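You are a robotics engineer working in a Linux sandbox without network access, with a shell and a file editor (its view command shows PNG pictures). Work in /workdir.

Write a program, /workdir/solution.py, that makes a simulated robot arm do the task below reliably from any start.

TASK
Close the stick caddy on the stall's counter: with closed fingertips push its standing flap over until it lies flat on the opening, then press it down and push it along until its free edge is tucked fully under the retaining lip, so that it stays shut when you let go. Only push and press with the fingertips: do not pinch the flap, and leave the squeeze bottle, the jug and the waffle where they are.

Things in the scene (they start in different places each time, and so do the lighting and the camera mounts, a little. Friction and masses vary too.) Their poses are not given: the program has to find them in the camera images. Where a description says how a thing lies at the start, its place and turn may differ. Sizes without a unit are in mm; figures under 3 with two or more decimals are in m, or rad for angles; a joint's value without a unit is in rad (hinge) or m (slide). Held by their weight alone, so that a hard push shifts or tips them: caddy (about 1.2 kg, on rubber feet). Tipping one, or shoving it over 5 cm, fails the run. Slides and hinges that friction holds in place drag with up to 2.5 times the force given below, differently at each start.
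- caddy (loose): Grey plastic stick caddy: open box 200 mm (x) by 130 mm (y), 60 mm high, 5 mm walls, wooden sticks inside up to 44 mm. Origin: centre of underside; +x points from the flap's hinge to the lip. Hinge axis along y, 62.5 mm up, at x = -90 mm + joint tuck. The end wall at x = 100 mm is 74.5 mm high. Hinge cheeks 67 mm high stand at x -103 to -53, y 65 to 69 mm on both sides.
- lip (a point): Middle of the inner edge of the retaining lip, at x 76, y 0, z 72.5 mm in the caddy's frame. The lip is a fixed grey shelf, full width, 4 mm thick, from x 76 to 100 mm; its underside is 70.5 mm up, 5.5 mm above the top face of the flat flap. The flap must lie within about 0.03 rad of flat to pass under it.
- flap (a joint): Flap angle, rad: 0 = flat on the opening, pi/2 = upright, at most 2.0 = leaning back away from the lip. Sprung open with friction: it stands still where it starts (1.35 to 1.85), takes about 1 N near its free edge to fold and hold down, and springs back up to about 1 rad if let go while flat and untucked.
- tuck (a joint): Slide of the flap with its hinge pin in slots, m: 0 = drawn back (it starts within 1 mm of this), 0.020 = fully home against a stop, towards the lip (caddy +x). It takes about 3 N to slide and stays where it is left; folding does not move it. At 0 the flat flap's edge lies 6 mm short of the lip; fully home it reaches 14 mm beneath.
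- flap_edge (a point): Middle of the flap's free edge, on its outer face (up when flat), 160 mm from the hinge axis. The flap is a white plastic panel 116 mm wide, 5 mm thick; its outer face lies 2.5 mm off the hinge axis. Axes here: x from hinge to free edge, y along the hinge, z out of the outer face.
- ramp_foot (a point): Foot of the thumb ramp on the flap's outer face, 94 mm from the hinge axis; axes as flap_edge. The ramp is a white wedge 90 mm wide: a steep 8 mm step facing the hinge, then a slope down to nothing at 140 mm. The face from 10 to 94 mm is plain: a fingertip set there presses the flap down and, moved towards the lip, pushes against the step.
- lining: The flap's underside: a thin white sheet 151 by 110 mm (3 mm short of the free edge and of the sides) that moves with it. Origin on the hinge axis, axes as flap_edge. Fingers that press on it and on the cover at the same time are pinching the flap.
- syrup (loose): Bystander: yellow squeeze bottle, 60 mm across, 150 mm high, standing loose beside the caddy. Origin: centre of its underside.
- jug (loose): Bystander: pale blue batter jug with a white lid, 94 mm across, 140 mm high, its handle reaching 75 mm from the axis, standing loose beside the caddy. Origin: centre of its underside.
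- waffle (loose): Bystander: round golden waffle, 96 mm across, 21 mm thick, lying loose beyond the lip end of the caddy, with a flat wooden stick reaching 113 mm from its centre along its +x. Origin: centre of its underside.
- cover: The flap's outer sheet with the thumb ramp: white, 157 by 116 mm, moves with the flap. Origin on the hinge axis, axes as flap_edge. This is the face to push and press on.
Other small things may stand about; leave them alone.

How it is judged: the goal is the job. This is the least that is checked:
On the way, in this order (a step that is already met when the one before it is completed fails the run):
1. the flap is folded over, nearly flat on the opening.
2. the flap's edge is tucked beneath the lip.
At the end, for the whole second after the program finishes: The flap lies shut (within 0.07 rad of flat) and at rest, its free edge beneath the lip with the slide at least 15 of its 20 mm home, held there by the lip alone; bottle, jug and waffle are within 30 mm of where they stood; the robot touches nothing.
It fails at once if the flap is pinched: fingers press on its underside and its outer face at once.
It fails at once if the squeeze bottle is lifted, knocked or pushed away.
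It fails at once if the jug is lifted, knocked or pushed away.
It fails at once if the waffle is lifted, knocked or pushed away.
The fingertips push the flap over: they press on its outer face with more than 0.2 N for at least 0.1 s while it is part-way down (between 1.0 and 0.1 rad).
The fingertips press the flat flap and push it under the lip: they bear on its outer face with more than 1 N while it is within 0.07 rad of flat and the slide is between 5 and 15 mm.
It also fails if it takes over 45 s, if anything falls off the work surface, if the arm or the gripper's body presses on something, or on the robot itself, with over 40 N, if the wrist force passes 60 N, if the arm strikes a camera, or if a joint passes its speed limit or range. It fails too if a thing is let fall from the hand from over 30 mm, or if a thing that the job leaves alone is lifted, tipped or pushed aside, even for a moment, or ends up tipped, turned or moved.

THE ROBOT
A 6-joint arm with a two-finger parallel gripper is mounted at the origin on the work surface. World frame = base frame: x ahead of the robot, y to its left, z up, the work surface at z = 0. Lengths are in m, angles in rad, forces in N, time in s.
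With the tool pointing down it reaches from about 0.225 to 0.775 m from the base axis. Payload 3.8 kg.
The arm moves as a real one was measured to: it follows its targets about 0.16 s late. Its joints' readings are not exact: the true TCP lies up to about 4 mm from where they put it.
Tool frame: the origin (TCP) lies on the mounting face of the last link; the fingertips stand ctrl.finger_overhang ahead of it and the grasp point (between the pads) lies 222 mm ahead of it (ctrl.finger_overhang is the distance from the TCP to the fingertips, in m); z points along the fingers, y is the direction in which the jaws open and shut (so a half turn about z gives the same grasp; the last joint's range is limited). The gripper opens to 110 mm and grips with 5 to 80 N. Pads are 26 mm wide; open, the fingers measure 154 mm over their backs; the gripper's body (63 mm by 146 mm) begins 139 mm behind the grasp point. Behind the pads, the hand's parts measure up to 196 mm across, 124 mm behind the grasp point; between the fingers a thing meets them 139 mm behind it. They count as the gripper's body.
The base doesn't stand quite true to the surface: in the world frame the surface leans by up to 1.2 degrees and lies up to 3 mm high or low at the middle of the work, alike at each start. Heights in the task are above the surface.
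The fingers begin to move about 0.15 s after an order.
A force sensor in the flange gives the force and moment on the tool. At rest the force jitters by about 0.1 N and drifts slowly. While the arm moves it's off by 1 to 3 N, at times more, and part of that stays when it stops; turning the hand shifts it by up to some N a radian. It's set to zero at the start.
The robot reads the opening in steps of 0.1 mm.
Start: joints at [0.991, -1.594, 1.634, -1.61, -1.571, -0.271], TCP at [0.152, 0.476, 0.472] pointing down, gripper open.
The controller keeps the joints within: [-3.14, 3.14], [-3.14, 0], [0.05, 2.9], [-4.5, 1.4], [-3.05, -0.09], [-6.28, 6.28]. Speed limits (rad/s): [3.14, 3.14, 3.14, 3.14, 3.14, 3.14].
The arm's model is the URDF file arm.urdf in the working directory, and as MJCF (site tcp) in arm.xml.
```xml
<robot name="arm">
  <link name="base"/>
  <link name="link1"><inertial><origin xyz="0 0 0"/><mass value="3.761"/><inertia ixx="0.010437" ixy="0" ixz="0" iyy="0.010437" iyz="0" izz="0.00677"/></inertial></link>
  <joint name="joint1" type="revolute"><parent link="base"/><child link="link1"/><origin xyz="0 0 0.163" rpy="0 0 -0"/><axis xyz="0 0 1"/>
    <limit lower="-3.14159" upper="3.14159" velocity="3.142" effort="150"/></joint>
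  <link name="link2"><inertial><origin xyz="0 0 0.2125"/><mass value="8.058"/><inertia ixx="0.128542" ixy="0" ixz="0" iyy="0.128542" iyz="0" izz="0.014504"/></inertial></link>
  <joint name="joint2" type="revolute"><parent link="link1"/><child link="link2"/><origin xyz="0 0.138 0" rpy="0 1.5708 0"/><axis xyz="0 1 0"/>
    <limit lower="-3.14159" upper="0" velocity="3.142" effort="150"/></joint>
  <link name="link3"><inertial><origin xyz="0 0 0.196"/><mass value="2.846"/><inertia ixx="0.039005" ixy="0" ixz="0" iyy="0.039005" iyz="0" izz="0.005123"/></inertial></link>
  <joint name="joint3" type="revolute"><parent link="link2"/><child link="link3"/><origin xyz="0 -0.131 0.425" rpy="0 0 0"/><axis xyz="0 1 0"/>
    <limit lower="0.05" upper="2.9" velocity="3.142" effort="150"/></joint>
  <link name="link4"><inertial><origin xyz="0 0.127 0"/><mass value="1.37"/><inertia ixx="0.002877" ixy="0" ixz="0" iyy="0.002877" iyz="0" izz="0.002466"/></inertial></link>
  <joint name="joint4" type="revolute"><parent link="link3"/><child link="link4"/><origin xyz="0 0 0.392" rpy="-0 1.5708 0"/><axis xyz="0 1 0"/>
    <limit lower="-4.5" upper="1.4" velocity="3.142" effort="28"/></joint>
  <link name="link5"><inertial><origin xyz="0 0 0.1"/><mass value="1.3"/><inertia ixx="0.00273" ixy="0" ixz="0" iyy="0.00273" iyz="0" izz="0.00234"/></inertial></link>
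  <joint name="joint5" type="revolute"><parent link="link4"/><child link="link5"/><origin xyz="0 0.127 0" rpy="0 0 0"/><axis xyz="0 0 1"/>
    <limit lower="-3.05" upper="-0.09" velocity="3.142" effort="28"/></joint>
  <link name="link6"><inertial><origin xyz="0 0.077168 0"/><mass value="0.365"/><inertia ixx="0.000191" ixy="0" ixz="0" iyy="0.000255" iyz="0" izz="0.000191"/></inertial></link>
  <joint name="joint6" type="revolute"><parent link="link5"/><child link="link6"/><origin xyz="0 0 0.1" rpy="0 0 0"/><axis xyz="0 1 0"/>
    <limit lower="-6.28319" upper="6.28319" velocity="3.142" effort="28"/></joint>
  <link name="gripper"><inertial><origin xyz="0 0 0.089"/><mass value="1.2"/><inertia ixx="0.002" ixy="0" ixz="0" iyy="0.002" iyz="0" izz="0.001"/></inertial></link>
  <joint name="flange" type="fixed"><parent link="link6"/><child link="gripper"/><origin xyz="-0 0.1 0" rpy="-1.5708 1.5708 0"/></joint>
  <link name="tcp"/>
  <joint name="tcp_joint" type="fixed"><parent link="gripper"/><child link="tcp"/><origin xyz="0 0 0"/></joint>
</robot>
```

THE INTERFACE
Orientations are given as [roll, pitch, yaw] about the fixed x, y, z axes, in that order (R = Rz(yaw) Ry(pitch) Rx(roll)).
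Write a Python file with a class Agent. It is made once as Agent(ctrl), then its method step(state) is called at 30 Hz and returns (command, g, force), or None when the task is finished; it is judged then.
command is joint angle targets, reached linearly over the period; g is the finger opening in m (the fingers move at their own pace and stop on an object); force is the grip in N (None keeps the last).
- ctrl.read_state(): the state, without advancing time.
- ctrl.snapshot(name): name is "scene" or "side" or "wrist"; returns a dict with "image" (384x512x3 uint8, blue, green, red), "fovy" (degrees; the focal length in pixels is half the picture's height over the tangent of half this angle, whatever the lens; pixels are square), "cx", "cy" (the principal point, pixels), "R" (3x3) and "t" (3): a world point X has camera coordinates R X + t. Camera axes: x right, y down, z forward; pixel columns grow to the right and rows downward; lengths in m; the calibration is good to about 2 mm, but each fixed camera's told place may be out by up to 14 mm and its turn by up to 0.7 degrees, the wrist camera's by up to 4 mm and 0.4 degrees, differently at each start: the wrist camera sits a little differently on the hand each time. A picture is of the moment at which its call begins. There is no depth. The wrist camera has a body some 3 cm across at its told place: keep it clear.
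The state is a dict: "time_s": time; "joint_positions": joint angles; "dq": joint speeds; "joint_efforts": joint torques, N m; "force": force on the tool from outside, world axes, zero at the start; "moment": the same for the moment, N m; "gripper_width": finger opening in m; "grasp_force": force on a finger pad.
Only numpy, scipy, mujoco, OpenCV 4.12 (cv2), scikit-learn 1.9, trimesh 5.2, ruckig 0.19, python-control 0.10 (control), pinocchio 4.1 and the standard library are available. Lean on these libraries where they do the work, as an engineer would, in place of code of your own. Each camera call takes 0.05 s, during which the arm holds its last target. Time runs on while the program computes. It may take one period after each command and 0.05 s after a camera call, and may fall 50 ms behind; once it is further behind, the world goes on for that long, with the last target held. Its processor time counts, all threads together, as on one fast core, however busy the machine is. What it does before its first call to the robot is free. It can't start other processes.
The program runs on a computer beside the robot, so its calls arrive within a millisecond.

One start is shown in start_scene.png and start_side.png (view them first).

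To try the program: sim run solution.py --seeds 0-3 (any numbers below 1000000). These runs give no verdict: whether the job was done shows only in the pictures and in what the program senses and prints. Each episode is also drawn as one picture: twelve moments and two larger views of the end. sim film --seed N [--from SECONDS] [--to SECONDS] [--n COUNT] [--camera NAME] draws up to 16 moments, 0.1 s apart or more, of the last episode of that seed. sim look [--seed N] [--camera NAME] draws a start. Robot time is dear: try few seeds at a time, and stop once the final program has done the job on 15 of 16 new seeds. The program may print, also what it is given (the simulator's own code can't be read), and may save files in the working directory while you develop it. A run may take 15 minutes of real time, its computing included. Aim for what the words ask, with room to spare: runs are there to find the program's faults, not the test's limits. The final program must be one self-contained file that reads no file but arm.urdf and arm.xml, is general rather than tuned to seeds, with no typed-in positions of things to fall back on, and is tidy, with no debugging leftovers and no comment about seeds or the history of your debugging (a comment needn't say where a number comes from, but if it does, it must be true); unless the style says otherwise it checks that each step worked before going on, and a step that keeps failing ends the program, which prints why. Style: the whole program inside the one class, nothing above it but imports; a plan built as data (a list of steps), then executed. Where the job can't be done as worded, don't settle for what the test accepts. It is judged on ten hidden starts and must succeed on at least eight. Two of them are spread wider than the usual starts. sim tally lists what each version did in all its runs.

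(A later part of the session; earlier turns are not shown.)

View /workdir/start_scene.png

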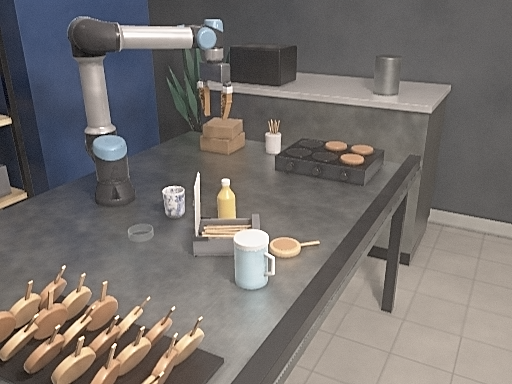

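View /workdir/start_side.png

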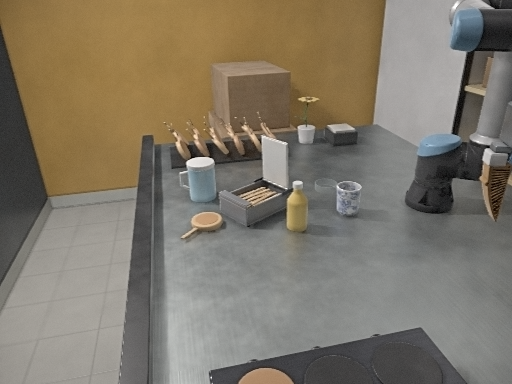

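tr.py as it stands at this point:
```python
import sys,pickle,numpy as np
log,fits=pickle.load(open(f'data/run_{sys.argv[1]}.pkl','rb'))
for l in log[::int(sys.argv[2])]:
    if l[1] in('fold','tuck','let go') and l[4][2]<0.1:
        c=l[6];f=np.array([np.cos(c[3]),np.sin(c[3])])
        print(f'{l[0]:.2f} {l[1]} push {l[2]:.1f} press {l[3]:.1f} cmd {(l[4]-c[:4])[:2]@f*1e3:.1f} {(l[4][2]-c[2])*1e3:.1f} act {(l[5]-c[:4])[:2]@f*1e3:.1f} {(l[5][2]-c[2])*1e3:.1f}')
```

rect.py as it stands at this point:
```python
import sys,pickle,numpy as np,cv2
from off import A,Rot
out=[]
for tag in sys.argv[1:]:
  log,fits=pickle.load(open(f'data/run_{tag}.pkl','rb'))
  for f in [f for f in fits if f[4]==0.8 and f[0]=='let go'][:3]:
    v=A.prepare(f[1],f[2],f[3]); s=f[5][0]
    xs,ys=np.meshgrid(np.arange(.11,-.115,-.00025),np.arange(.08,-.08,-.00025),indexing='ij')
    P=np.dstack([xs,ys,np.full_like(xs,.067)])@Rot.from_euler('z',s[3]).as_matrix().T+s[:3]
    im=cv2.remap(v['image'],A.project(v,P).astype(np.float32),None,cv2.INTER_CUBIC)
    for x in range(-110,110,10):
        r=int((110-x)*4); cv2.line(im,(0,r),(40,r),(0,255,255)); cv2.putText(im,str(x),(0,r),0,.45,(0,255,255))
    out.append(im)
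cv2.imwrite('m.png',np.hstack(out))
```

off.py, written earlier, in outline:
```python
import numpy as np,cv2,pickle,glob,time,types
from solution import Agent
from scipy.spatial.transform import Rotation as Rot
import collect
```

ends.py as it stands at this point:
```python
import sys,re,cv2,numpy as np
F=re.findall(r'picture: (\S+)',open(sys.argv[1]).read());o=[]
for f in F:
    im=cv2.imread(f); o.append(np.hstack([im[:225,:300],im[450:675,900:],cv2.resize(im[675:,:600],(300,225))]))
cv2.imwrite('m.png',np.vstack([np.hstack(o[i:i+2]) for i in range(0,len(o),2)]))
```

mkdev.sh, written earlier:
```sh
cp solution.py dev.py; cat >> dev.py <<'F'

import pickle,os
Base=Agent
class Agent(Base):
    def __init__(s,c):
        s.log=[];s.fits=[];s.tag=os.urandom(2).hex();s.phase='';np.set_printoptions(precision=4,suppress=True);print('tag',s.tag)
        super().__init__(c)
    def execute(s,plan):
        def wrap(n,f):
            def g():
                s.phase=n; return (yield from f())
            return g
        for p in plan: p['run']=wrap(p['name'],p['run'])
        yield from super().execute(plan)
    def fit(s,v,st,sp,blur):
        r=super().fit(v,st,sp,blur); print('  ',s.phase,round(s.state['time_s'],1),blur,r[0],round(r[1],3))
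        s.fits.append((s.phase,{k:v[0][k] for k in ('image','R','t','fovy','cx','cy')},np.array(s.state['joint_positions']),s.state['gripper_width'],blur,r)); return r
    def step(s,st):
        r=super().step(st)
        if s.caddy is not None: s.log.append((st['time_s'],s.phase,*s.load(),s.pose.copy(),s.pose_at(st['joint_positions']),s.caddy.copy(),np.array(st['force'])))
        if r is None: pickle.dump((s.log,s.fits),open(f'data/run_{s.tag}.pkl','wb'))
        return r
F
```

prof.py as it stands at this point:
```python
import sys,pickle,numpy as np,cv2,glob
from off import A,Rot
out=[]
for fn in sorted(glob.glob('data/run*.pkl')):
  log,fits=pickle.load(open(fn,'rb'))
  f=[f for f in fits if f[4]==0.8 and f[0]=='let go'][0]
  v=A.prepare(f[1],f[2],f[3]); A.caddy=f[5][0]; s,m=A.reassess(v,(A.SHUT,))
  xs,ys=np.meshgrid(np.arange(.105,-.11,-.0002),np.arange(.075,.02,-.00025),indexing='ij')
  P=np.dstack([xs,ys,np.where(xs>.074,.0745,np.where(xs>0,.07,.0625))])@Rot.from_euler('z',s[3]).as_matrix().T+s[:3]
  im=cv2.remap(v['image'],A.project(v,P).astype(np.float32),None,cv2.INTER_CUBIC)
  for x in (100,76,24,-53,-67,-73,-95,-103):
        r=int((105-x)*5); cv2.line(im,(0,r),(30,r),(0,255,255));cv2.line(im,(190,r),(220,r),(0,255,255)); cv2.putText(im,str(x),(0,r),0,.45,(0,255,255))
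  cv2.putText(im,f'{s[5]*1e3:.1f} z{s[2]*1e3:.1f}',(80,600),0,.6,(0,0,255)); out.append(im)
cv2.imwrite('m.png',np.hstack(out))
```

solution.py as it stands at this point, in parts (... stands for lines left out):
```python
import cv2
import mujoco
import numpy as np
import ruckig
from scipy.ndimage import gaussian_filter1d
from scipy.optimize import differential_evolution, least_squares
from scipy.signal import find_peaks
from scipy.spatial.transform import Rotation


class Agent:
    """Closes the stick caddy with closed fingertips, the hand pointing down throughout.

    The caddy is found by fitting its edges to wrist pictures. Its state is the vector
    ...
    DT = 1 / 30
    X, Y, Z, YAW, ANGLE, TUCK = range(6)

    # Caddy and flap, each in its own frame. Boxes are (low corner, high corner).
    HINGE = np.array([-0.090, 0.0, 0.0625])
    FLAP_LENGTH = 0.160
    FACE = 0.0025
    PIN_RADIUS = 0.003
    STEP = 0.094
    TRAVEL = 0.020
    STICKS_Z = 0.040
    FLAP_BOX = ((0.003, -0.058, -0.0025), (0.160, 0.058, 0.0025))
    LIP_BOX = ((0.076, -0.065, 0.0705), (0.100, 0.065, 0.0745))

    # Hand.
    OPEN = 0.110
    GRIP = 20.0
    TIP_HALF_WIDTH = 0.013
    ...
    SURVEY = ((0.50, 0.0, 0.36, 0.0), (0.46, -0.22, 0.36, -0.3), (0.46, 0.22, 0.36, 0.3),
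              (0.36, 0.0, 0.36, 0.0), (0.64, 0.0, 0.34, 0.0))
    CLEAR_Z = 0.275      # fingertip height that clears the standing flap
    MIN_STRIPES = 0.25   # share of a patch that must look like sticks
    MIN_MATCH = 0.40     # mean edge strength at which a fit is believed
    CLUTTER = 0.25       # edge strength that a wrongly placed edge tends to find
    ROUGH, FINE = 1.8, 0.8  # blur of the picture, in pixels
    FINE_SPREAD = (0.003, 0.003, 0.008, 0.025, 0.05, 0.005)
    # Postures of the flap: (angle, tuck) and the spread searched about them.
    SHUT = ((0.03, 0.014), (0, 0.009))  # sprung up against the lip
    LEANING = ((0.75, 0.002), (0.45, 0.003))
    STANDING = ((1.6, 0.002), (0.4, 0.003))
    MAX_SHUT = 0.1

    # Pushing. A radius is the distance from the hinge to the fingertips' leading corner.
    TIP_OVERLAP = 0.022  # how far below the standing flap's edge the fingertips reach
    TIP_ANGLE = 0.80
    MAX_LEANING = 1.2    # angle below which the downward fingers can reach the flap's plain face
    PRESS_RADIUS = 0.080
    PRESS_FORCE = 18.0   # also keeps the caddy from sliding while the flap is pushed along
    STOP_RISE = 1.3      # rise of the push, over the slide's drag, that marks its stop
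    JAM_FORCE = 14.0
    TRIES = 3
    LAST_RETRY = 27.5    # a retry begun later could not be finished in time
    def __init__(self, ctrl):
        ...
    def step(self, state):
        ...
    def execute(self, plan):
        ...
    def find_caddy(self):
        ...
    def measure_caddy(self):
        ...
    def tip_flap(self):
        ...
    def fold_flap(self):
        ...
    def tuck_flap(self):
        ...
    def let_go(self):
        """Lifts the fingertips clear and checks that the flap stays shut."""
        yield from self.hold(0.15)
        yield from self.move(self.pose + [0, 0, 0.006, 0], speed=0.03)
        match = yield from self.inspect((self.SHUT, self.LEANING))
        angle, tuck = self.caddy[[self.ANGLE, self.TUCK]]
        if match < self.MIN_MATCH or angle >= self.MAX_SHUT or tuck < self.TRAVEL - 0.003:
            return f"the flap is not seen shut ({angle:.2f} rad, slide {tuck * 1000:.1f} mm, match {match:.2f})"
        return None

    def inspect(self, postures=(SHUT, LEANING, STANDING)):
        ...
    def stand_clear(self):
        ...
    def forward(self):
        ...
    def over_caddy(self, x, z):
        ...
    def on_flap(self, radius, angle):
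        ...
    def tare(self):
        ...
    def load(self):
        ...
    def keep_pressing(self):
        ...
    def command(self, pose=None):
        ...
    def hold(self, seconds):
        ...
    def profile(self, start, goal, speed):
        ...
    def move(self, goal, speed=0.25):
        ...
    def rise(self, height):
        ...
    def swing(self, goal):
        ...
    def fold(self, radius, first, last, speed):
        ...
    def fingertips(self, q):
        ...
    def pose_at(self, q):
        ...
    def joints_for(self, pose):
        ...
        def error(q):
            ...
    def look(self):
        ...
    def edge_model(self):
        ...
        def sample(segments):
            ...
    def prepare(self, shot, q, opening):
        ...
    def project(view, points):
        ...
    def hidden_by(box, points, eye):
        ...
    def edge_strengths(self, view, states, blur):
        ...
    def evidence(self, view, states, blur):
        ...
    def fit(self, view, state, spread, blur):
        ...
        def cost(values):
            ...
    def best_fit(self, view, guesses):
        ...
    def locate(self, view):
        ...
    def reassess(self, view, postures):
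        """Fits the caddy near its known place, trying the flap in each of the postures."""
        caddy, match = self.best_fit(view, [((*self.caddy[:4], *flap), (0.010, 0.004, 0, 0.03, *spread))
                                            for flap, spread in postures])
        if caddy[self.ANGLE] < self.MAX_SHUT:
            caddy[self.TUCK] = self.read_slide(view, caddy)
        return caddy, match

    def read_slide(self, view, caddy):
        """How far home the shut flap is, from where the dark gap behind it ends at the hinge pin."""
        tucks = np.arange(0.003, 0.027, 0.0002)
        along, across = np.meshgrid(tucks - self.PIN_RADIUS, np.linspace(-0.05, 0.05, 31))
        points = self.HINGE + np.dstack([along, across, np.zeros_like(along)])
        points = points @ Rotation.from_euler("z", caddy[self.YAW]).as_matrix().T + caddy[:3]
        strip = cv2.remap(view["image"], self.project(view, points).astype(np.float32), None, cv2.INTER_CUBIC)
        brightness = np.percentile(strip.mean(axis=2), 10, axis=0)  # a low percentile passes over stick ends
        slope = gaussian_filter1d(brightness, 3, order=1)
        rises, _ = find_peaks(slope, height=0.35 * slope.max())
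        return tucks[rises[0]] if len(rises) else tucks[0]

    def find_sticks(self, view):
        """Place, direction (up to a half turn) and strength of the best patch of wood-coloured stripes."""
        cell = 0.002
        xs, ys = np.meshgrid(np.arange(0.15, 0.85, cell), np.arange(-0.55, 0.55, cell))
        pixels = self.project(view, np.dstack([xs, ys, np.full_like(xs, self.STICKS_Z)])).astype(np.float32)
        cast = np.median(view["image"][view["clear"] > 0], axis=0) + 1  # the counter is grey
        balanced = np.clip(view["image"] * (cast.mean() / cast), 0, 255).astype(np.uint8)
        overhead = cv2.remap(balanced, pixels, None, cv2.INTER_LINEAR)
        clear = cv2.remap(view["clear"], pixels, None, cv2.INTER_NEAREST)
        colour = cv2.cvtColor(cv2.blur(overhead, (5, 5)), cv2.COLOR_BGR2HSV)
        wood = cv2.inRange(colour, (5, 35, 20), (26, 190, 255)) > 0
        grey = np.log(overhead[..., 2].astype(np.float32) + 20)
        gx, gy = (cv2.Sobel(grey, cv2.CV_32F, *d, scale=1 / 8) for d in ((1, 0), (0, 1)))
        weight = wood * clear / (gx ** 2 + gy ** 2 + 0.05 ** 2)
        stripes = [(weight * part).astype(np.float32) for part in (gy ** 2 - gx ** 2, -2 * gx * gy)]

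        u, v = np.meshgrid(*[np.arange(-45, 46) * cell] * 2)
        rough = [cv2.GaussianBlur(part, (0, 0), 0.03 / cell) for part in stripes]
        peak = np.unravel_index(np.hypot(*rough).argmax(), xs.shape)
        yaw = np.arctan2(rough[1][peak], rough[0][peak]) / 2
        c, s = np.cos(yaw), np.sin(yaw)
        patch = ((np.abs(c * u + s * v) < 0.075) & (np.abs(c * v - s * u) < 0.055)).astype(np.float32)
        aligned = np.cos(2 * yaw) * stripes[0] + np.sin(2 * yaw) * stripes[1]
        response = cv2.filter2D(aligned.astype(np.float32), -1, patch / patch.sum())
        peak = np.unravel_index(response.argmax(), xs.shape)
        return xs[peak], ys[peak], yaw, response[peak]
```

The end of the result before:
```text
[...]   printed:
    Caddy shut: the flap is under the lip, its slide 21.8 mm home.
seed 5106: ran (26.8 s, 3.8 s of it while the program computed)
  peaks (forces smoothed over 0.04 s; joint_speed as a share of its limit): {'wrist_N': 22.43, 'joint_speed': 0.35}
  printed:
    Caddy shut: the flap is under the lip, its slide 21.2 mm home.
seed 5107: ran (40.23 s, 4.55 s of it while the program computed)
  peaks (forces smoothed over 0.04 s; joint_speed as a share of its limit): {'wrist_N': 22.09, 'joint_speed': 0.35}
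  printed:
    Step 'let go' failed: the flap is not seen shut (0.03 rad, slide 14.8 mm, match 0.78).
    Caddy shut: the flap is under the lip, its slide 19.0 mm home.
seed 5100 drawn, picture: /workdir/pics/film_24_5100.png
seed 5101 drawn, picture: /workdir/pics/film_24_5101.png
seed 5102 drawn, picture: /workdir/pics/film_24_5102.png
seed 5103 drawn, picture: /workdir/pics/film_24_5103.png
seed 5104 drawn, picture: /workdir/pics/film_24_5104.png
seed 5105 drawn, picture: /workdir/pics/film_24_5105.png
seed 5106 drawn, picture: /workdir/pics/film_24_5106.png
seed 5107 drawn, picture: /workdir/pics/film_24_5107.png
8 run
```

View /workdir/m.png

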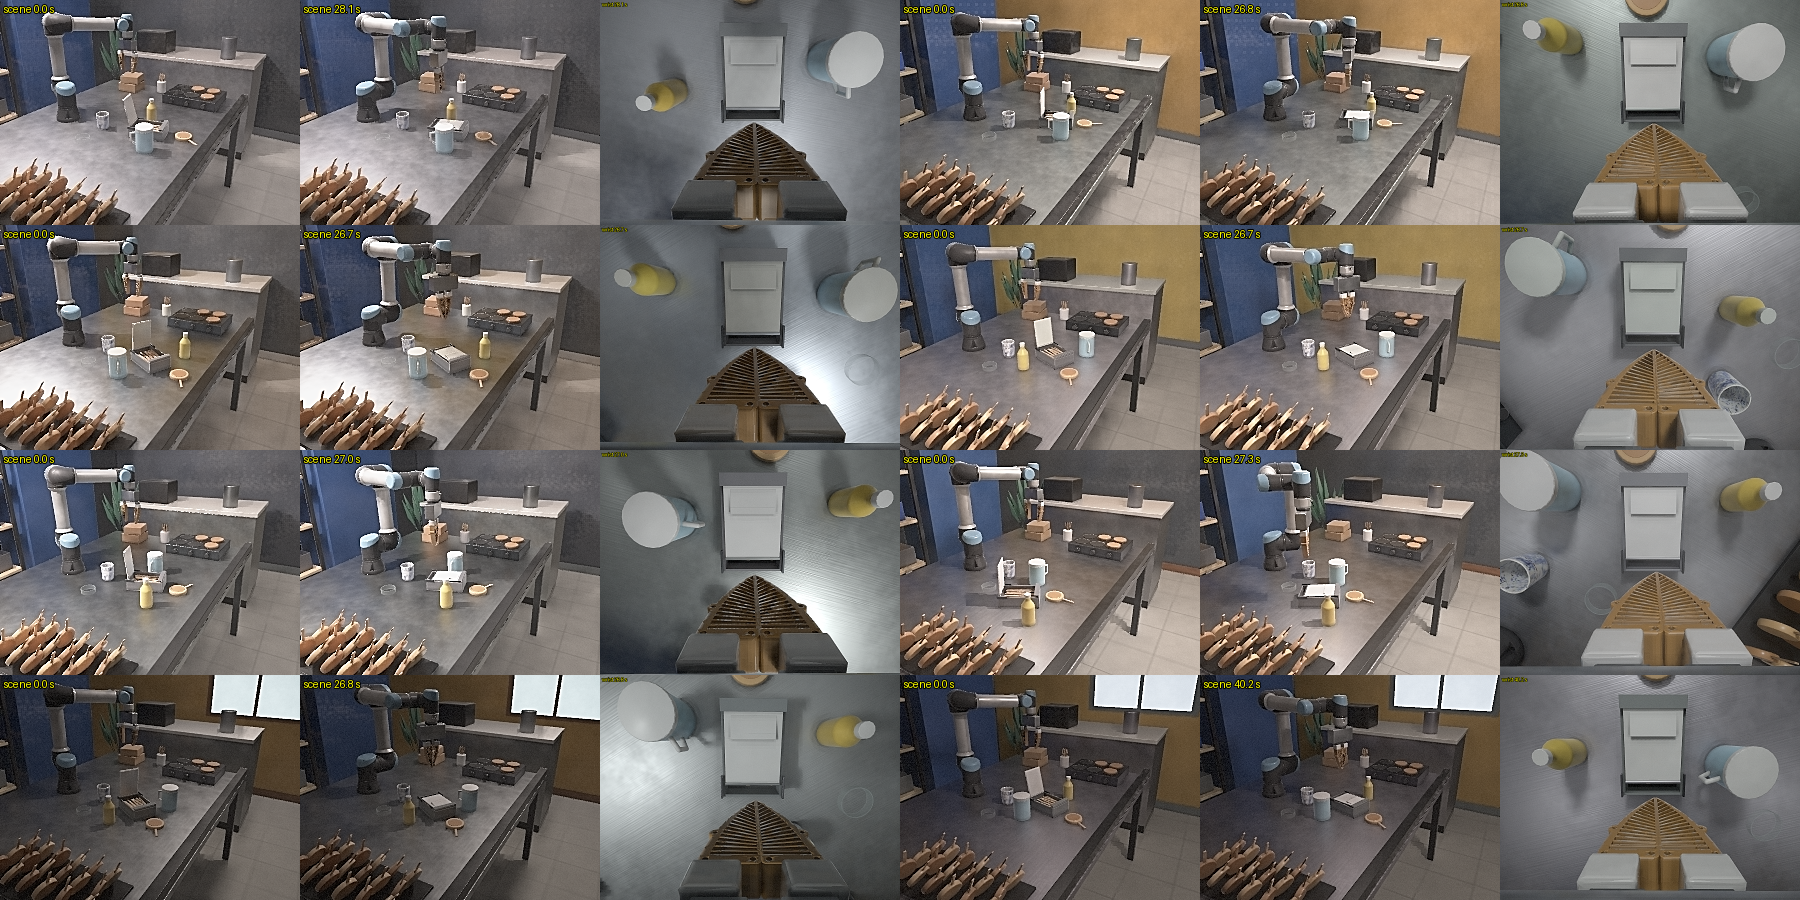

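```bash
cd /workdir; sh mkdev.sh; sim run dev.py --seeds 5107 | tee out.txt; T=$(grep tag out.txt | awk '{print $2}'); python tr.py $T 3 | grep -v fold | head -45; python rect.py $T
```

View /workdir/m.png

```text
seed 5107: ran (40.23 s, 4.55 s of it while the program computed)
  peaks (forces smoothed over 0.04 s; joint_speed as a share of its limit): {'wrist_N': 22.09, 'joint_speed': 0.35}
  printed:
    tag bfa9
       find 2.6 [ 0.5442  0.0411 -0.0035 -0.2254  1.8369  0.    ] 0.739
       measure 4.7 [ 0.5439  0.0422 -0.0014 -0.2222  1.8165  0.    ] 0.743
       tip 12.6 [ 0.5441  0.0422 -0.0003 -0.2252  1.0357  0.0012] 0.675
       let go 25.6 [ 0.546   0.0418 -0.007  -0.2289  0.03    0.0148] 0.785
    Step 'let go' failed: the flap is not seen shut (0.03 rad, slide 14.8 mm, match 0.78).
       let go 38.0 [ 0.552   0.0406 -0.0074 -0.2293  0.03    0.019 ] 0.786
    Caddy shut: the flap is under the lip, its slide 19.0 mm home.
seed 5107 drawn, picture: /workdir/pics/film_25_5107.png
1 run
20.08 tuck push 4.6 press 17.1 cmd -22.8 63.9 act -22.9 65.1
20.18 tuck push 6.5 press 17.6 cmd -22.0 63.9 act -22.7 65.0
20.28 tuck push 6.3 press 17.8 cmd -21.2 63.9 act -22.2 65.0
20.38 tuck push 6.5 press 18.1 cmd -20.4 63.9 act -21.5 64.9
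20.48 tuck push 6.8 press 18.0 cmd -19.6 63.9 act -20.7 64.9
20.58 tuck push 6.6 press 18.2 cmd -18.8 63.9 act -19.9 64.9
20.68 tuck push 6.7 press 18.1 cmd -18.0 63.9 act -19.1 64.9
20.78 tuck push 6.8 press 17.9 cmd -17.2 63.9 act -18.3 64.9
20.88 tuck push 6.6 press 17.6 cmd -16.4 63.9 act -17.5 64.9
20.98 tuck push 6.5 press 17.6 cmd -15.6 63.9 act -16.7 64.9
21.08 tuck push 6.7 press 18.0 cmd -14.8 63.9 act -15.9 64.9
21.18 tuck push 6.6 press 17.5 cmd -14.0 63.8 act -15.1 64.9
21.28 tuck push 6.7 press 17.5 cmd -13.2 63.8 act -14.3 64.9
21.38 tuck push 6.6 press 17.7 cmd -12.4 63.8 act -13.5 64.9
21.48 tuck push 6.9 press 17.9 cmd -11.6 63.8 act -12.6 64.9
21.58 tuck push 7.0 press 17.8 cmd -10.8 63.8 act -11.8 64.9
21.68 tuck push 7.2 press 17.5 cmd -10.0 63.8 act -11.0 64.9
21.78 tuck push 7.0 press 17.9 cmd -9.2 63.8 act -10.2 64.9
21.88 tuck push 6.9 press 18.1 cmd -8.4 63.8 act -9.4 64.9
21.98 tuck push 7.0 press 17.9 cmd -7.6 63.8 act -8.6 64.9
22.08 tuck push 7.0 press 18.2 cmd -6.8 63.8 act -7.8 64.9
22.18 tuck push 7.0 press 17.8 cmd -6.0 63.8 act -7.0 64.9
22.28 tuck push 7.0 press 17.9 cmd -5.2 63.8 act -6.2 64.9
22.38 tuck push 6.8 press 17.9 cmd -4.4 63.8 act -5.4 64.9
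22.48 tuck push 6.9 press 17.8 cmd -3.6 63.7 act -4.6 64.9
22.58 tuck push 6.8 press 18.1 cmd -2.8 63.7 act -3.8 64.9
22.68 tuck push 8.1 press 18.3 cmd -2.0 63.8 act -3.1 64.9
22.78 let go push 10.2 press 18.4 cmd -1.7 63.8 act -2.6 64.7
22.88 let go push 10.5 press 18.7 cmd -1.7 63.8 act -2.1 64.7
22.98 let go push 11.2 press 18.9 cmd -1.7 64.1 act -1.9 64.6
23.08 let go push 11.2 press 18.4 cmd -1.7 65.5 act -1.9 64.7
23.18 let go push 9.7 press 15.2 cmd -1.7 67.4 act -1.9 65.3
23.28 let go push 6.6 press 9.7 cmd -1.7 69.1 act -1.8 66.5
23.38 let go push 2.9 press 3.4 cmd -1.7 69.7 act -1.7 68.0
23.48 let go push 1.0 press 0.2 cmd -1.7 69.8 act -1.7 69.0
23.58 let go push 0.6 press 0.2 cmd -1.7 71.0 act -1.7 69.5
23.68 let go push 0.6 press -0.4 cmd -1.7 79.4 act -1.7 70.1
23.78 let go push 1.2 press -1.9 cmd -1.7 97.6 act -1.9 73.7
31.98 tuck push 5.4 press 17.2 cmd -9.1 71.1 act -9.4 72.3
32.08 tuck push 7.0 press 17.8 cmd -8.3 71.1 act -9.2 72.2
32.17 tuck push 8.7 press 18.1 cmd -7.5 71.1 act -8.8 72.0
32.27 tuck push 9.8 press 18.3 cmd -6.7 71.1 act -8.3 71.9
32.38 tuck push 9.5 press 17.7 cmd -5.9 71.1 act -7.5 71.9
32.48 tuck push 9.6 press 17.3 cmd -5.1 71.1 act -6.7 71.9
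32.58 tuck push 9.2 press 17.7 cmd -4.3 71.1 act -5.9 71.9
```

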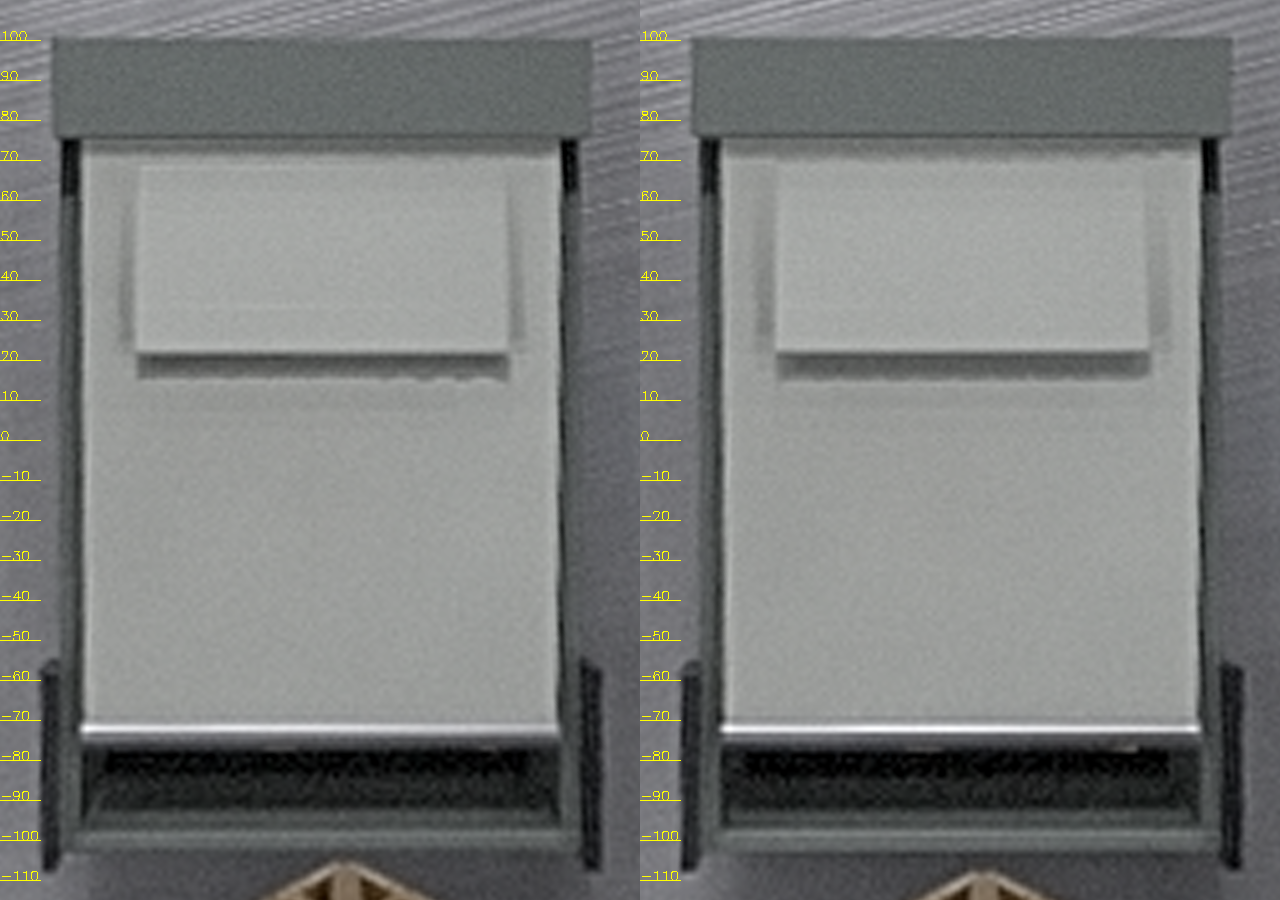

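```bash
cd /workdir; python - <<'E'
s=open('solution.py').read()
def rep(a,b):
    global s
    assert s.count(a)==1,a
    s=s.replace(a,b)
i=s.index("    def read_slide");j=s.index("    def find_sticks")
s=s[:i]+'''    def read_slide(self, view, caddy):
        """How far home the shut flap is, from where the shade behind the ramp ends at the step's crest."""
        tucks = np.arange(0.003, 0.027, 0.0002)
        along, across = np.meshgrid(self.STEP + tucks, np.linspace(-0.04, 0.04, 61))
        crest = self.FACE + self.STEP_HEIGHT + self.STEP * caddy[self.ANGLE]
        points = self.HINGE + np.dstack([along, across, np.full_like(along, crest)])
        points = points @ Rotation.from_euler("z", caddy[self.YAW]).as_matrix().T + caddy[:3]
        strip = cv2.remap(view["image"], self.project(view, points).astype(np.float32), None, cv2.INTER_CUBIC)
        return tucks[gaussian_filter1d(strip.mean(axis=(0, 2)), 4, order=1).argmax()]

'''+s[j:]
rep("from scipy.signal import find_peaks\n","")
rep("    PIN_RADIUS = 0.003\n    STEP = 0.094\n","    STEP = 0.094\n    STEP_HEIGHT = 0.008\n")
open('solution.py','w').write(s)
E
cat > slide.py <<'E'
import pickle,numpy as np,glob,solution
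from off import A
g=solution.gaussian_filter1d
def gg(*a,**k):
    r=g(*a,**k); i=r.argmax(); o=np.r_[r[:max(0,i-15)],r[i+15:]]; print(f'peak {r.max():.2f} next {o.max():.2f}',end=' '); return r
solution.gaussian_filter1d=gg
for f in sorted(glob.glob('data/run*.pkl')):
  for x in [x for x in pickle.load(open(f,'rb'))[1] if x[4]==0.8 and x[0]=='let go']:
    A.caddy=x[5][0]; s,m=A.reassess(A.prepare(x[1],x[2],x[3]),(A.SHUT,A.LEANING)); print(f,round(s[2]*1e3,1),round(s[4],2),round(s[5]*1e3,1))
E
OMP_NUM_THREADS=1 python slide.py
```

```text
data/run_5467.pkl 2.3 1.02 -0.3
peak 10.47 next 0.41 data/run_5467.pkl 4.0 0.03 19.8
peak 2.98 next 0.13 data/run_561d.pkl -3.5 0.03 19.8
peak 3.22 next 0.20 data/run_6fe4.pkl -1.6 0.03 20.0
peak 3.11 next 0.08 data/run_6fe4.pkl -2.4 0.03 20.0
peak 2.91 next 0.18 data/run_6fe4.pkl 1.6 0.03 19.6
peak 3.08 next 0.15 data/run_6fe4.pkl -1.9 0.03 19.6
peak 4.00 next 0.29 data/run_71a8.pkl 0.9 0.03 19.0
peak 3.70 next 0.19 data/run_788c.pkl 1.2 0.03 19.0
peak 2.34 next 0.08 data/run_7d47.pkl 0.4 0.03 20.2
peak 3.01 next 0.13 data/run_abeb.pkl 1.5 0.03 20.2
peak 10.26 next 0.84 data/run_b450.pkl -0.1 0.03 19.6
peak 7.82 next 0.57 data/run_bfa9.pkl -7.0 0.03 17.8
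peak 7.26 next 0.57 data/run_bfa9.pkl -7.8 0.03 18.0
peak 2.44 next 0.12 data/run_c557.pkl 1.4 0.03 19.0
```

```bash
cd /workdir; sed -i 's/tuck < self.TRAVEL - 0.003:/tuck < self.MIN_HOME:/; s/^    MAX_SHUT = 0.1$/    MAX_SHUT = 0.1       # angle below which the flap counts as shut\n    MIN_HOME = 0.0165    # least reading of the slide that counts as home/' solution.py; grep -n MIN_HOME solution.py; md5sum solution.py; sim run solution.py --seeds 7200-7207 | tee f2.txt | grep -v -e drawn -e printed; python ends.py f2.txt
```

View /workdir/m.png

```text
50:    MIN_HOME = 0.0165    # least reading of the slide that counts as home
216:        if match < self.MIN_MATCH or angle >= self.MAX_SHUT or tuck < self.MIN_HOME:
f826000248571654770fe20f7d019967  solution.py
seed 7200: ran (27.68 s, 3.52 s of it while the program computed)
  peaks (forces smoothed over 0.04 s; joint_speed as a share of its limit): {'wrist_N': 23.06, 'joint_speed': 0.35}
    Caddy shut: the flap is under the lip, its slide 20.0 mm home.
seed 7201: ran (28.24 s, 4.36 s of it while the program computed)
  peaks (forces smoothed over 0.04 s; joint_speed as a share of its limit): {'wrist_N': 21.82, 'joint_speed': 0.35}
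    Caddy shut: the flap is under the lip, its slide 20.8 mm home.
seed 7202: ran (27.33 s, 3.37 s of it while the program computed)
  peaks (forces smoothed over 0.04 s; joint_speed as a share of its limit): {'wrist_N': 22.54, 'joint_speed': 0.35}
    Caddy shut: the flap is under the lip, its slide 19.0 mm home.
seed 7203: ran (27.52 s, 3.62 s of it while the program computed)
  peaks (forces smoothed over 0.04 s; joint_speed as a share of its limit): {'wrist_N': 21.78, 'joint_speed': 0.35}
    Caddy shut: the flap is under the lip, its slide 20.0 mm home.
seed 7204: ran (27.3 s, 3.57 s of it while the program computed)
  peaks (forces smoothed over 0.04 s; joint_speed as a share of its limit): {'wrist_N': 22.45, 'joint_speed': 0.35}
    Caddy shut: the flap is under the lip, its slide 20.0 mm home.
seed 7205: ran (27.35 s, 3.68 s of it while the program computed)
  peaks (forces smoothed over 0.04 s; joint_speed as a share of its limit): {'wrist_N': 23.18, 'joint_speed': 0.41}
    Caddy shut: the flap is under the lip, its slide 20.6 mm home.
seed 7206: ran (27.54 s, 3.67 s of it while the program computed)
  peaks (forces smoothed over 0.04 s; joint_speed as a share of its limit): {'wrist_N': 22.44, 'joint_speed': 0.35}
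    Caddy shut: the flap is under the lip, its slide 19.6 mm home.
seed 7207: ran (27.43 s, 3.67 s of it while the program computed)
  peaks (forces smoothed over 0.04 s; joint_speed as a share of its limit): {'wrist_N': 22.82, 'joint_speed': 0.37}
    Caddy shut: the flap is under the lip, its slide 19.4 mm home.
8 run
```

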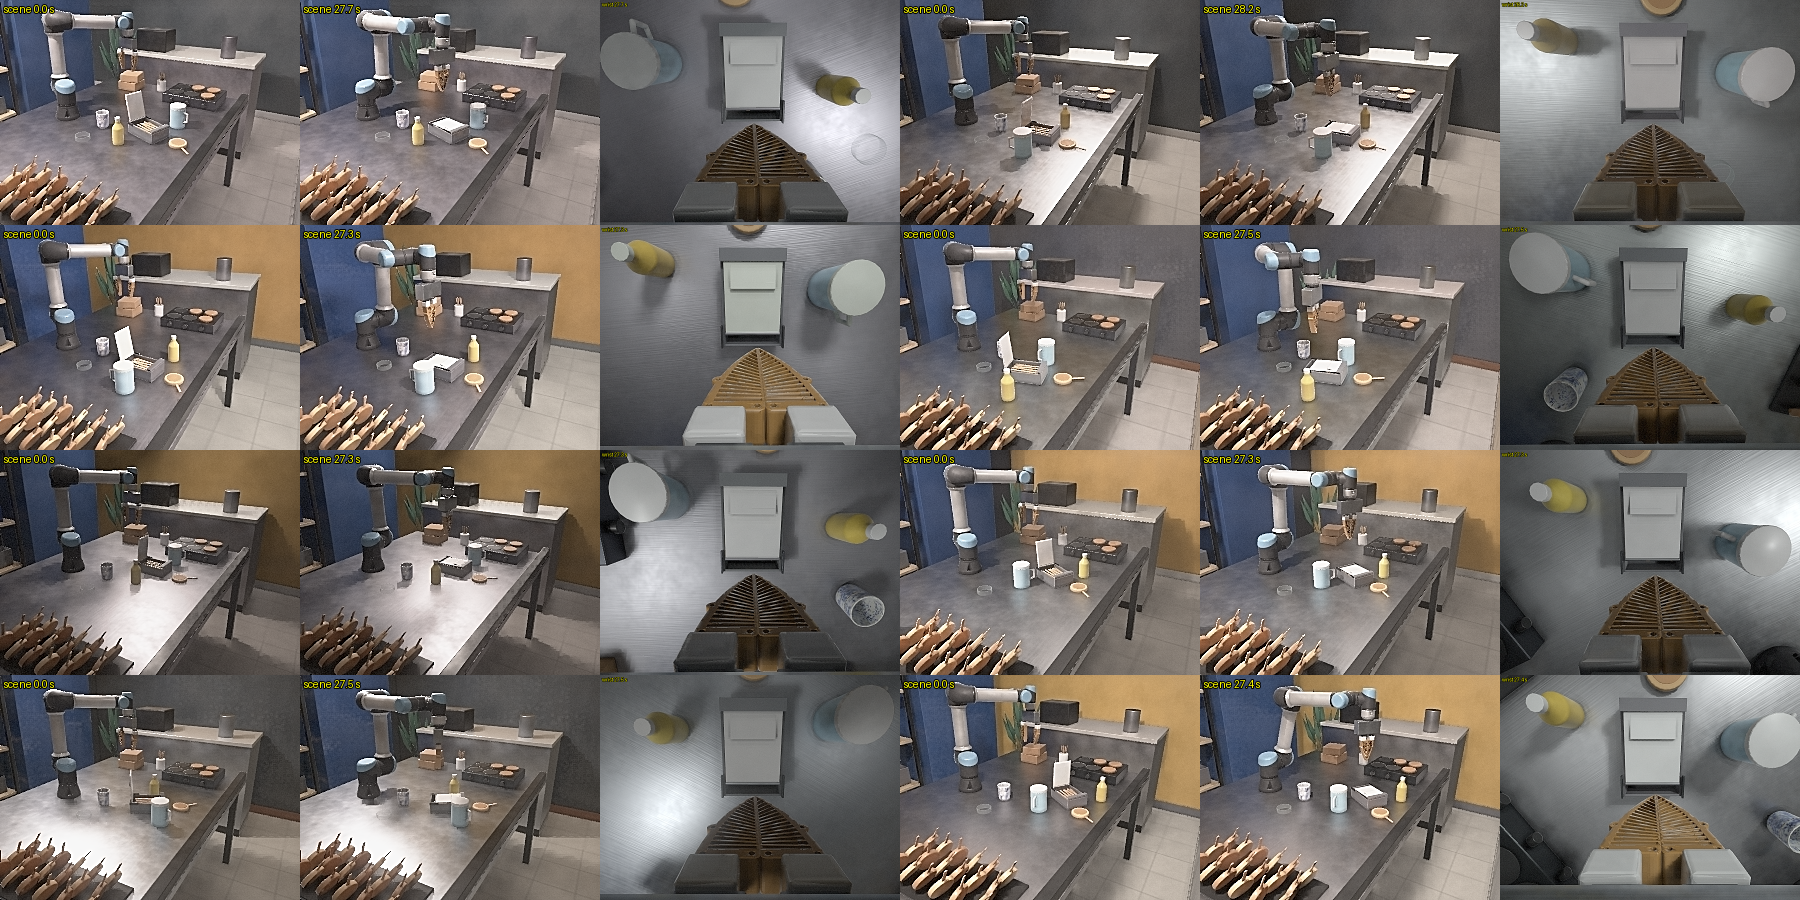

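```bash
cd /workdir; sim run solution.py --seeds 7208-7215 | tee f3.txt | grep -v -e drawn -e printed; python ends.py f3.txt; sim film --seed 7208 --from 7 --to 24 --n 16 --camera side; sim tally; md5sum solution.py
```

View /workdir/m.png

```text
seed 7208: ran (27.92 s, 3.62 s of it while the program computed)
  peaks (forces smoothed over 0.04 s; joint_speed as a share of its limit): {'wrist_N': 22.47, 'joint_speed': 0.35}
    Caddy shut: the flap is under the lip, its slide 19.2 mm home.
seed 7209: ran (27.25 s, 3.75 s of it while the program computed)
  peaks (forces smoothed over 0.04 s; joint_speed as a share of its limit): {'wrist_N': 22.75, 'joint_speed': 0.35}
    Caddy shut: the flap is under the lip, its slide 19.4 mm home.
seed 7210: ran (27.33 s, 3.57 s of it while the program computed)
  peaks (forces smoothed over 0.04 s; joint_speed as a share of its limit): {'wrist_N': 22.53, 'joint_speed': 0.35}
    Caddy shut: the flap is under the lip, its slide 19.0 mm home.
seed 7211: ran (26.91 s, 3.64 s of it while the program computed)
  peaks (forces smoothed over 0.04 s; joint_speed as a share of its limit): {'wrist_N': 23.81, 'joint_speed': 0.35}
    Caddy shut: the flap is under the lip, its slide 19.6 mm home.
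seed 7212: ran (27.87 s, 3.61 s of it while the program computed)
  peaks (forces smoothed over 0.04 s; joint_speed as a share of its limit): {'wrist_N': 21.71, 'joint_speed': 0.35}
    Caddy shut: the flap is under the lip, its slide 20.2 mm home.
seed 7213: ran (27.02 s, 3.45 s of it while the program computed)
  peaks (forces smoothed over 0.04 s; joint_speed as a share of its limit): {'wrist_N': 22.42, 'joint_speed': 0.45}
    Caddy shut: the flap is under the lip, its slide 20.4 mm home.
seed 7214: ran (27.47 s, 3.73 s of it while the program computed)
  peaks (forces smoothed over 0.04 s; joint_speed as a share of its limit): {'wrist_N': 22.88, 'joint_speed': 0.35}
    Caddy shut: the flap is under the lip, its slide 19.6 mm home.
seed 7215: ran (27.29 s, 3.32 s of it while the program computed)
  peaks (forces smoothed over 0.04 s; joint_speed as a share of its limit): {'wrist_N': 22.55, 'joint_speed': 0.35}
    Caddy shut: the flap is under the lip, its slide 19.8 mm home.
8 run
picture: /workdir/pics/part_0_7208.png
version 1, probe.py: 1 runs, on seeds 0; peak wrist force 0 N, highest fall 0 mm, largest shift of a thing to be left alone 0 mm
version 2, collect.py: 6 runs, on seeds 0-5; peak wrist force 2 N, highest fall 0 mm, largest shift of a thing to be left alone 0 mm
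version 3, dev.py: 1 runs, on seeds 0; peak wrist force 11 N, highest fall 0 mm, largest shift of a thing to be left alone 0 mm
version 4, dev.py: 4 runs, on seeds 1-4; peak wrist force 20 N, highest fall 0 mm, largest shift of a thing to be left alone 0 mm
version 5, dev.py: 3 runs, on seeds 6,8-9; peak wrist force 20 N, highest fall 0 mm, largest shift of a thing to be left alone 0 mm
version 6, fault.py: 1 runs, on seeds 7; peak wrist force 18 N, highest fall 0 mm, largest shift of a thing to be left alone 0 mm
version 7, solution.py: 8 runs, on seeds 5100-5107; peak wrist force 23 N, highest fall 0 mm, largest shift of a thing to be left alone 0 mm
version 8, dev.py: 1 runs, on seeds 5107; peak wrist force 22 N, highest fall 0 mm, largest shift of a thing to be left alone 0 mm
version 9, solution.py as it stands: 16 runs, on seeds 7200-7215; peak wrist force 24 N, highest fall 0 mm, largest shift of a thing to be left alone 0 mm
f826000248571654770fe20f7d019967  solution.py
```

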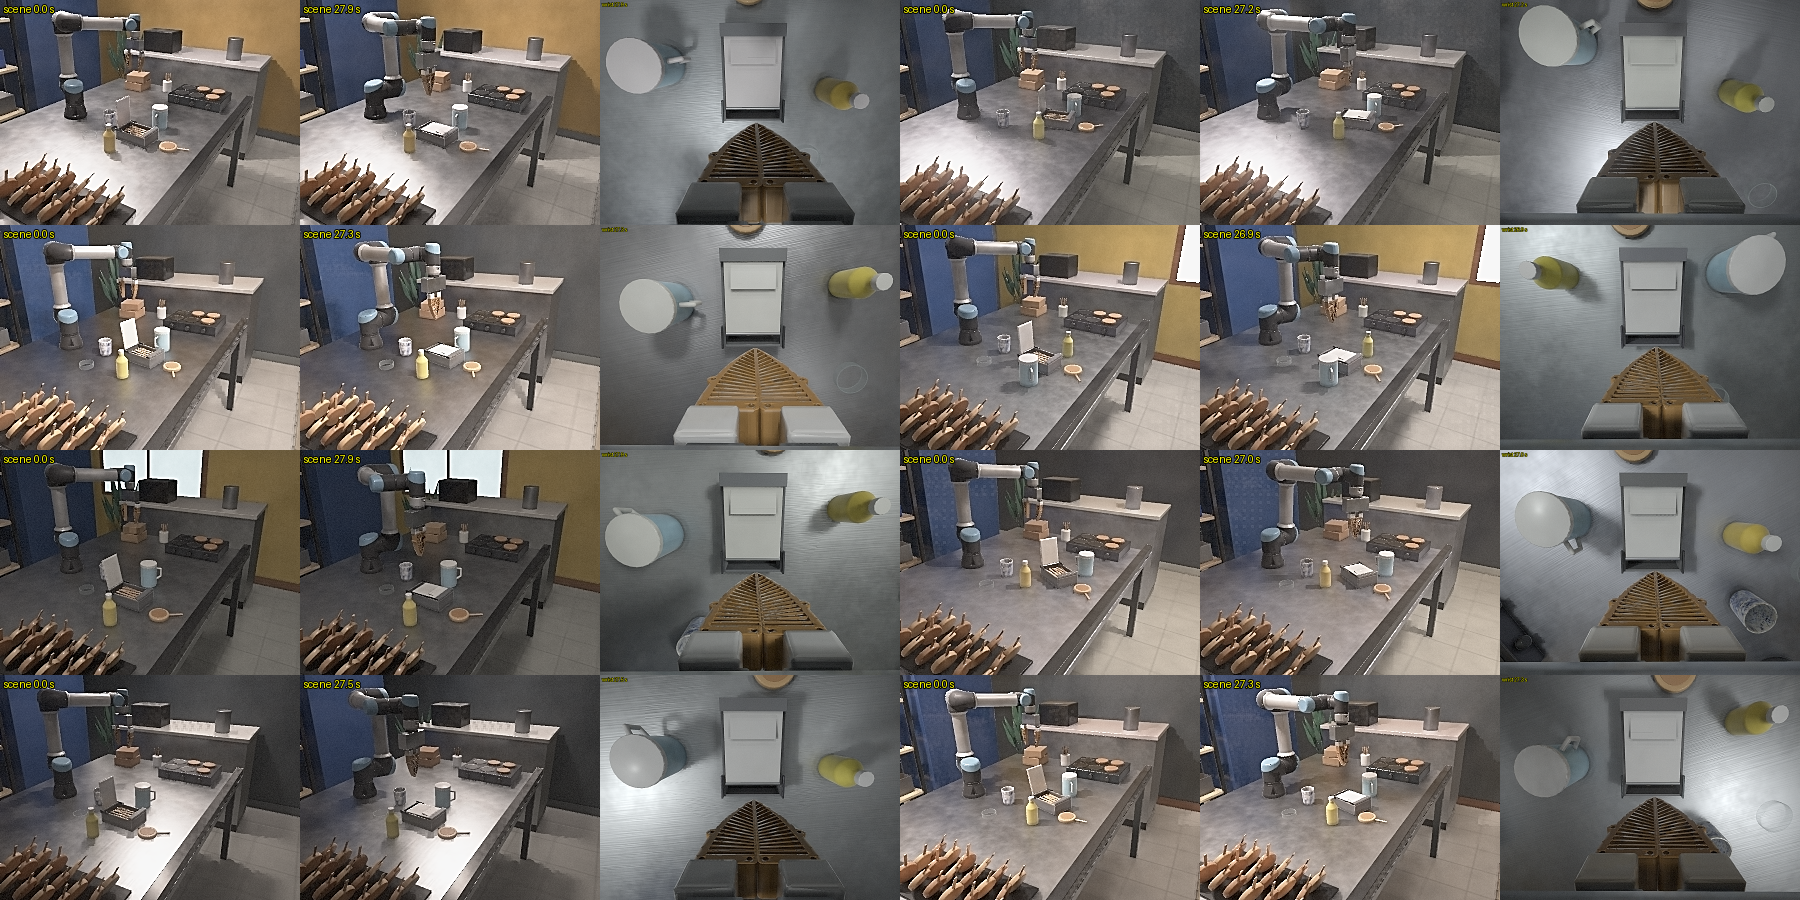

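View /workdir/pics/part_0_7208.png

```bash
cd /workdir; mkdir -p devtools; mv probe.py collect.py dev.py fault.py off.py plot.py tr.py rect.py re_.py stress.py prof.py slide.py ends.py mkdev.sh *.txt m.png data devtools/; rm -rf __pycache__; ls; sed -n 1,66p solution.py
```

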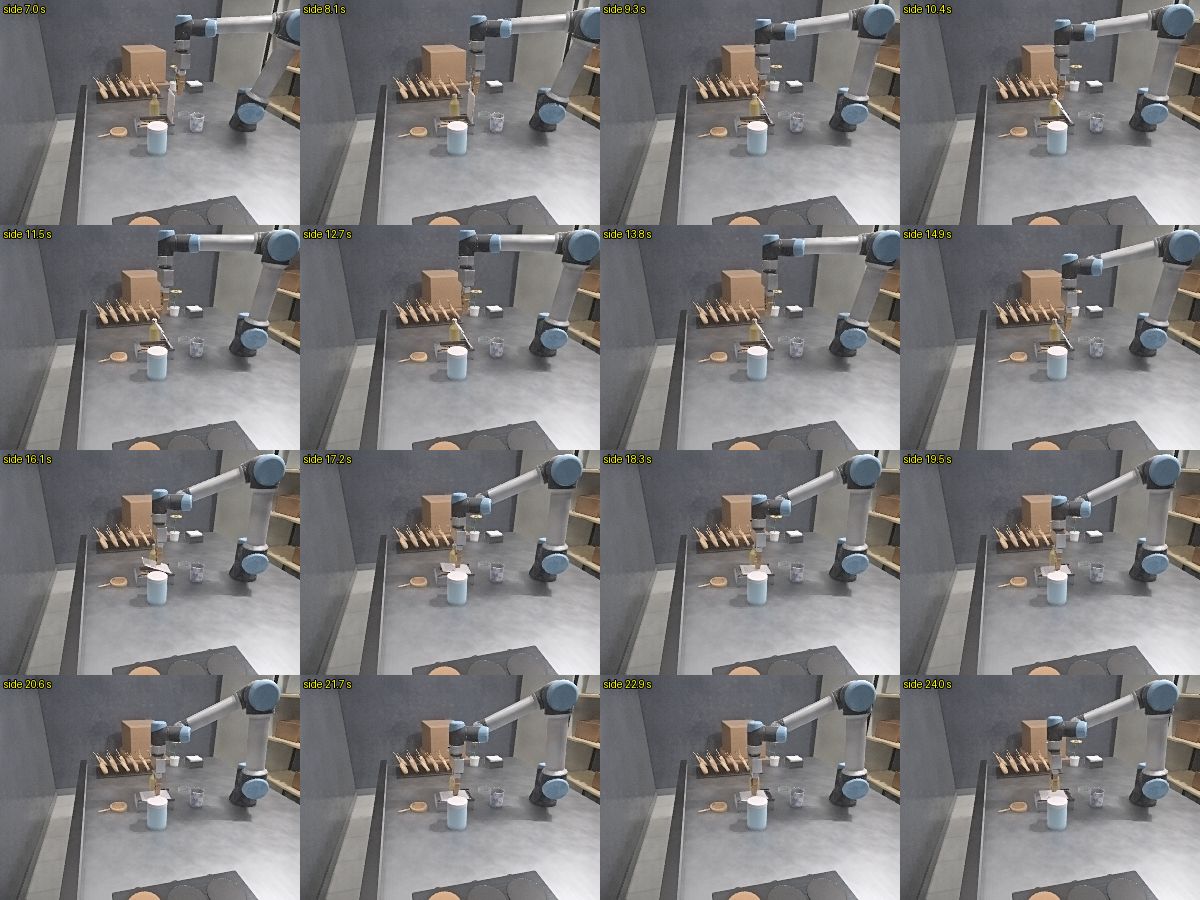

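```text
arm.urdf
arm.xml
devtools
pics
solution.py
start_scene.png
start_side.png
import cv2
import mujoco
import numpy as np
import ruckig
from scipy.ndimage import gaussian_filter1d
from scipy.optimize import differential_evolution, least_squares
from scipy.spatial.transform import Rotation


class Agent:
    """Closes the stick caddy with closed fingertips, the hand pointing down throughout.

    The caddy is found by fitting its edges to wrist pictures. Its state is the vector
    (x, y, z, yaw, flap angle, tuck); the hand's pose is (x, y, z, yaw) of the fingertips.
    """

    DT = 1 / 30
    X, Y, Z, YAW, ANGLE, TUCK = range(6)

    # Caddy and flap, each in its own frame. Boxes are (low corner, high corner).
    HINGE = np.array([-0.090, 0.0, 0.0625])
    FLAP_LENGTH = 0.160
    FACE = 0.0025
    STEP = 0.094
    STEP_HEIGHT = 0.008
    TRAVEL = 0.020
    STICKS_Z = 0.040
    FLAP_BOX = ((0.003, -0.058, -0.0025), (0.160, 0.058, 0.0025))
    LIP_BOX = ((0.076, -0.065, 0.0705), (0.100, 0.065, 0.0745))

    # Hand.
    OPEN = 0.110
    GRIP = 20.0
    TIP_HALF_WIDTH = 0.013

    # Hand poses from which the counter is searched, in turn.
    SURVEY = ((0.50, 0.0, 0.36, 0.0), (0.46, -0.22, 0.36, -0.3), (0.46, 0.22, 0.36, 0.3),
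              (0.36, 0.0, 0.36, 0.0), (0.64, 0.0, 0.34, 0.0))
    CLEAR_Z = 0.275      # fingertip height that clears the standing flap
    MIN_STRIPES = 0.25   # share of a patch that must look like sticks
    MIN_MATCH = 0.40     # mean edge strength at which a fit is believed
    CLUTTER = 0.25       # edge strength that a wrongly placed edge tends to find
    ROUGH, FINE = 1.8, 0.8  # blur of the picture, in pixels
    FINE_SPREAD = (0.003, 0.003, 0.008, 0.025, 0.05, 0.005)
    # Postures of the flap: (angle, tuck) and the spread searched about them.
    SHUT = ((0.03, 0.014), (0, 0.009))  # sprung up against the lip
    LEANING = ((0.75, 0.002), (0.45, 0.003))
    STANDING = ((1.6, 0.002), (0.4, 0.003))
    MAX_SHUT = 0.1       # angle below which the flap counts as shut
    MIN_HOME = 0.0165    # least reading of the slide that counts as home

    # Pushing. A radius is the distance from the hinge to the fingertips' leading corner.
    TIP_OVERLAP = 0.022  # how far below the standing flap's edge the fingertips reach
    TIP_ANGLE = 0.80
    MAX_LEANING = 1.2    # angle below which the downward fingers can reach the flap's plain face
    PRESS_RADIUS = 0.080
    PRESS_FORCE = 18.0   # also keeps the caddy from sliding while the flap is pushed along
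    STOP_RISE = 1.3      # rise of the push, over the slide's drag, that marks its stop
    JAM_FORCE = 14.0

    TRIES = 3
    LAST_RETRY = 27.5    # a retry begun later could not be finished in time

    def __init__(self, ctrl):
        cv2.setNumThreads(1)
        self.ctrl = ctrl
```

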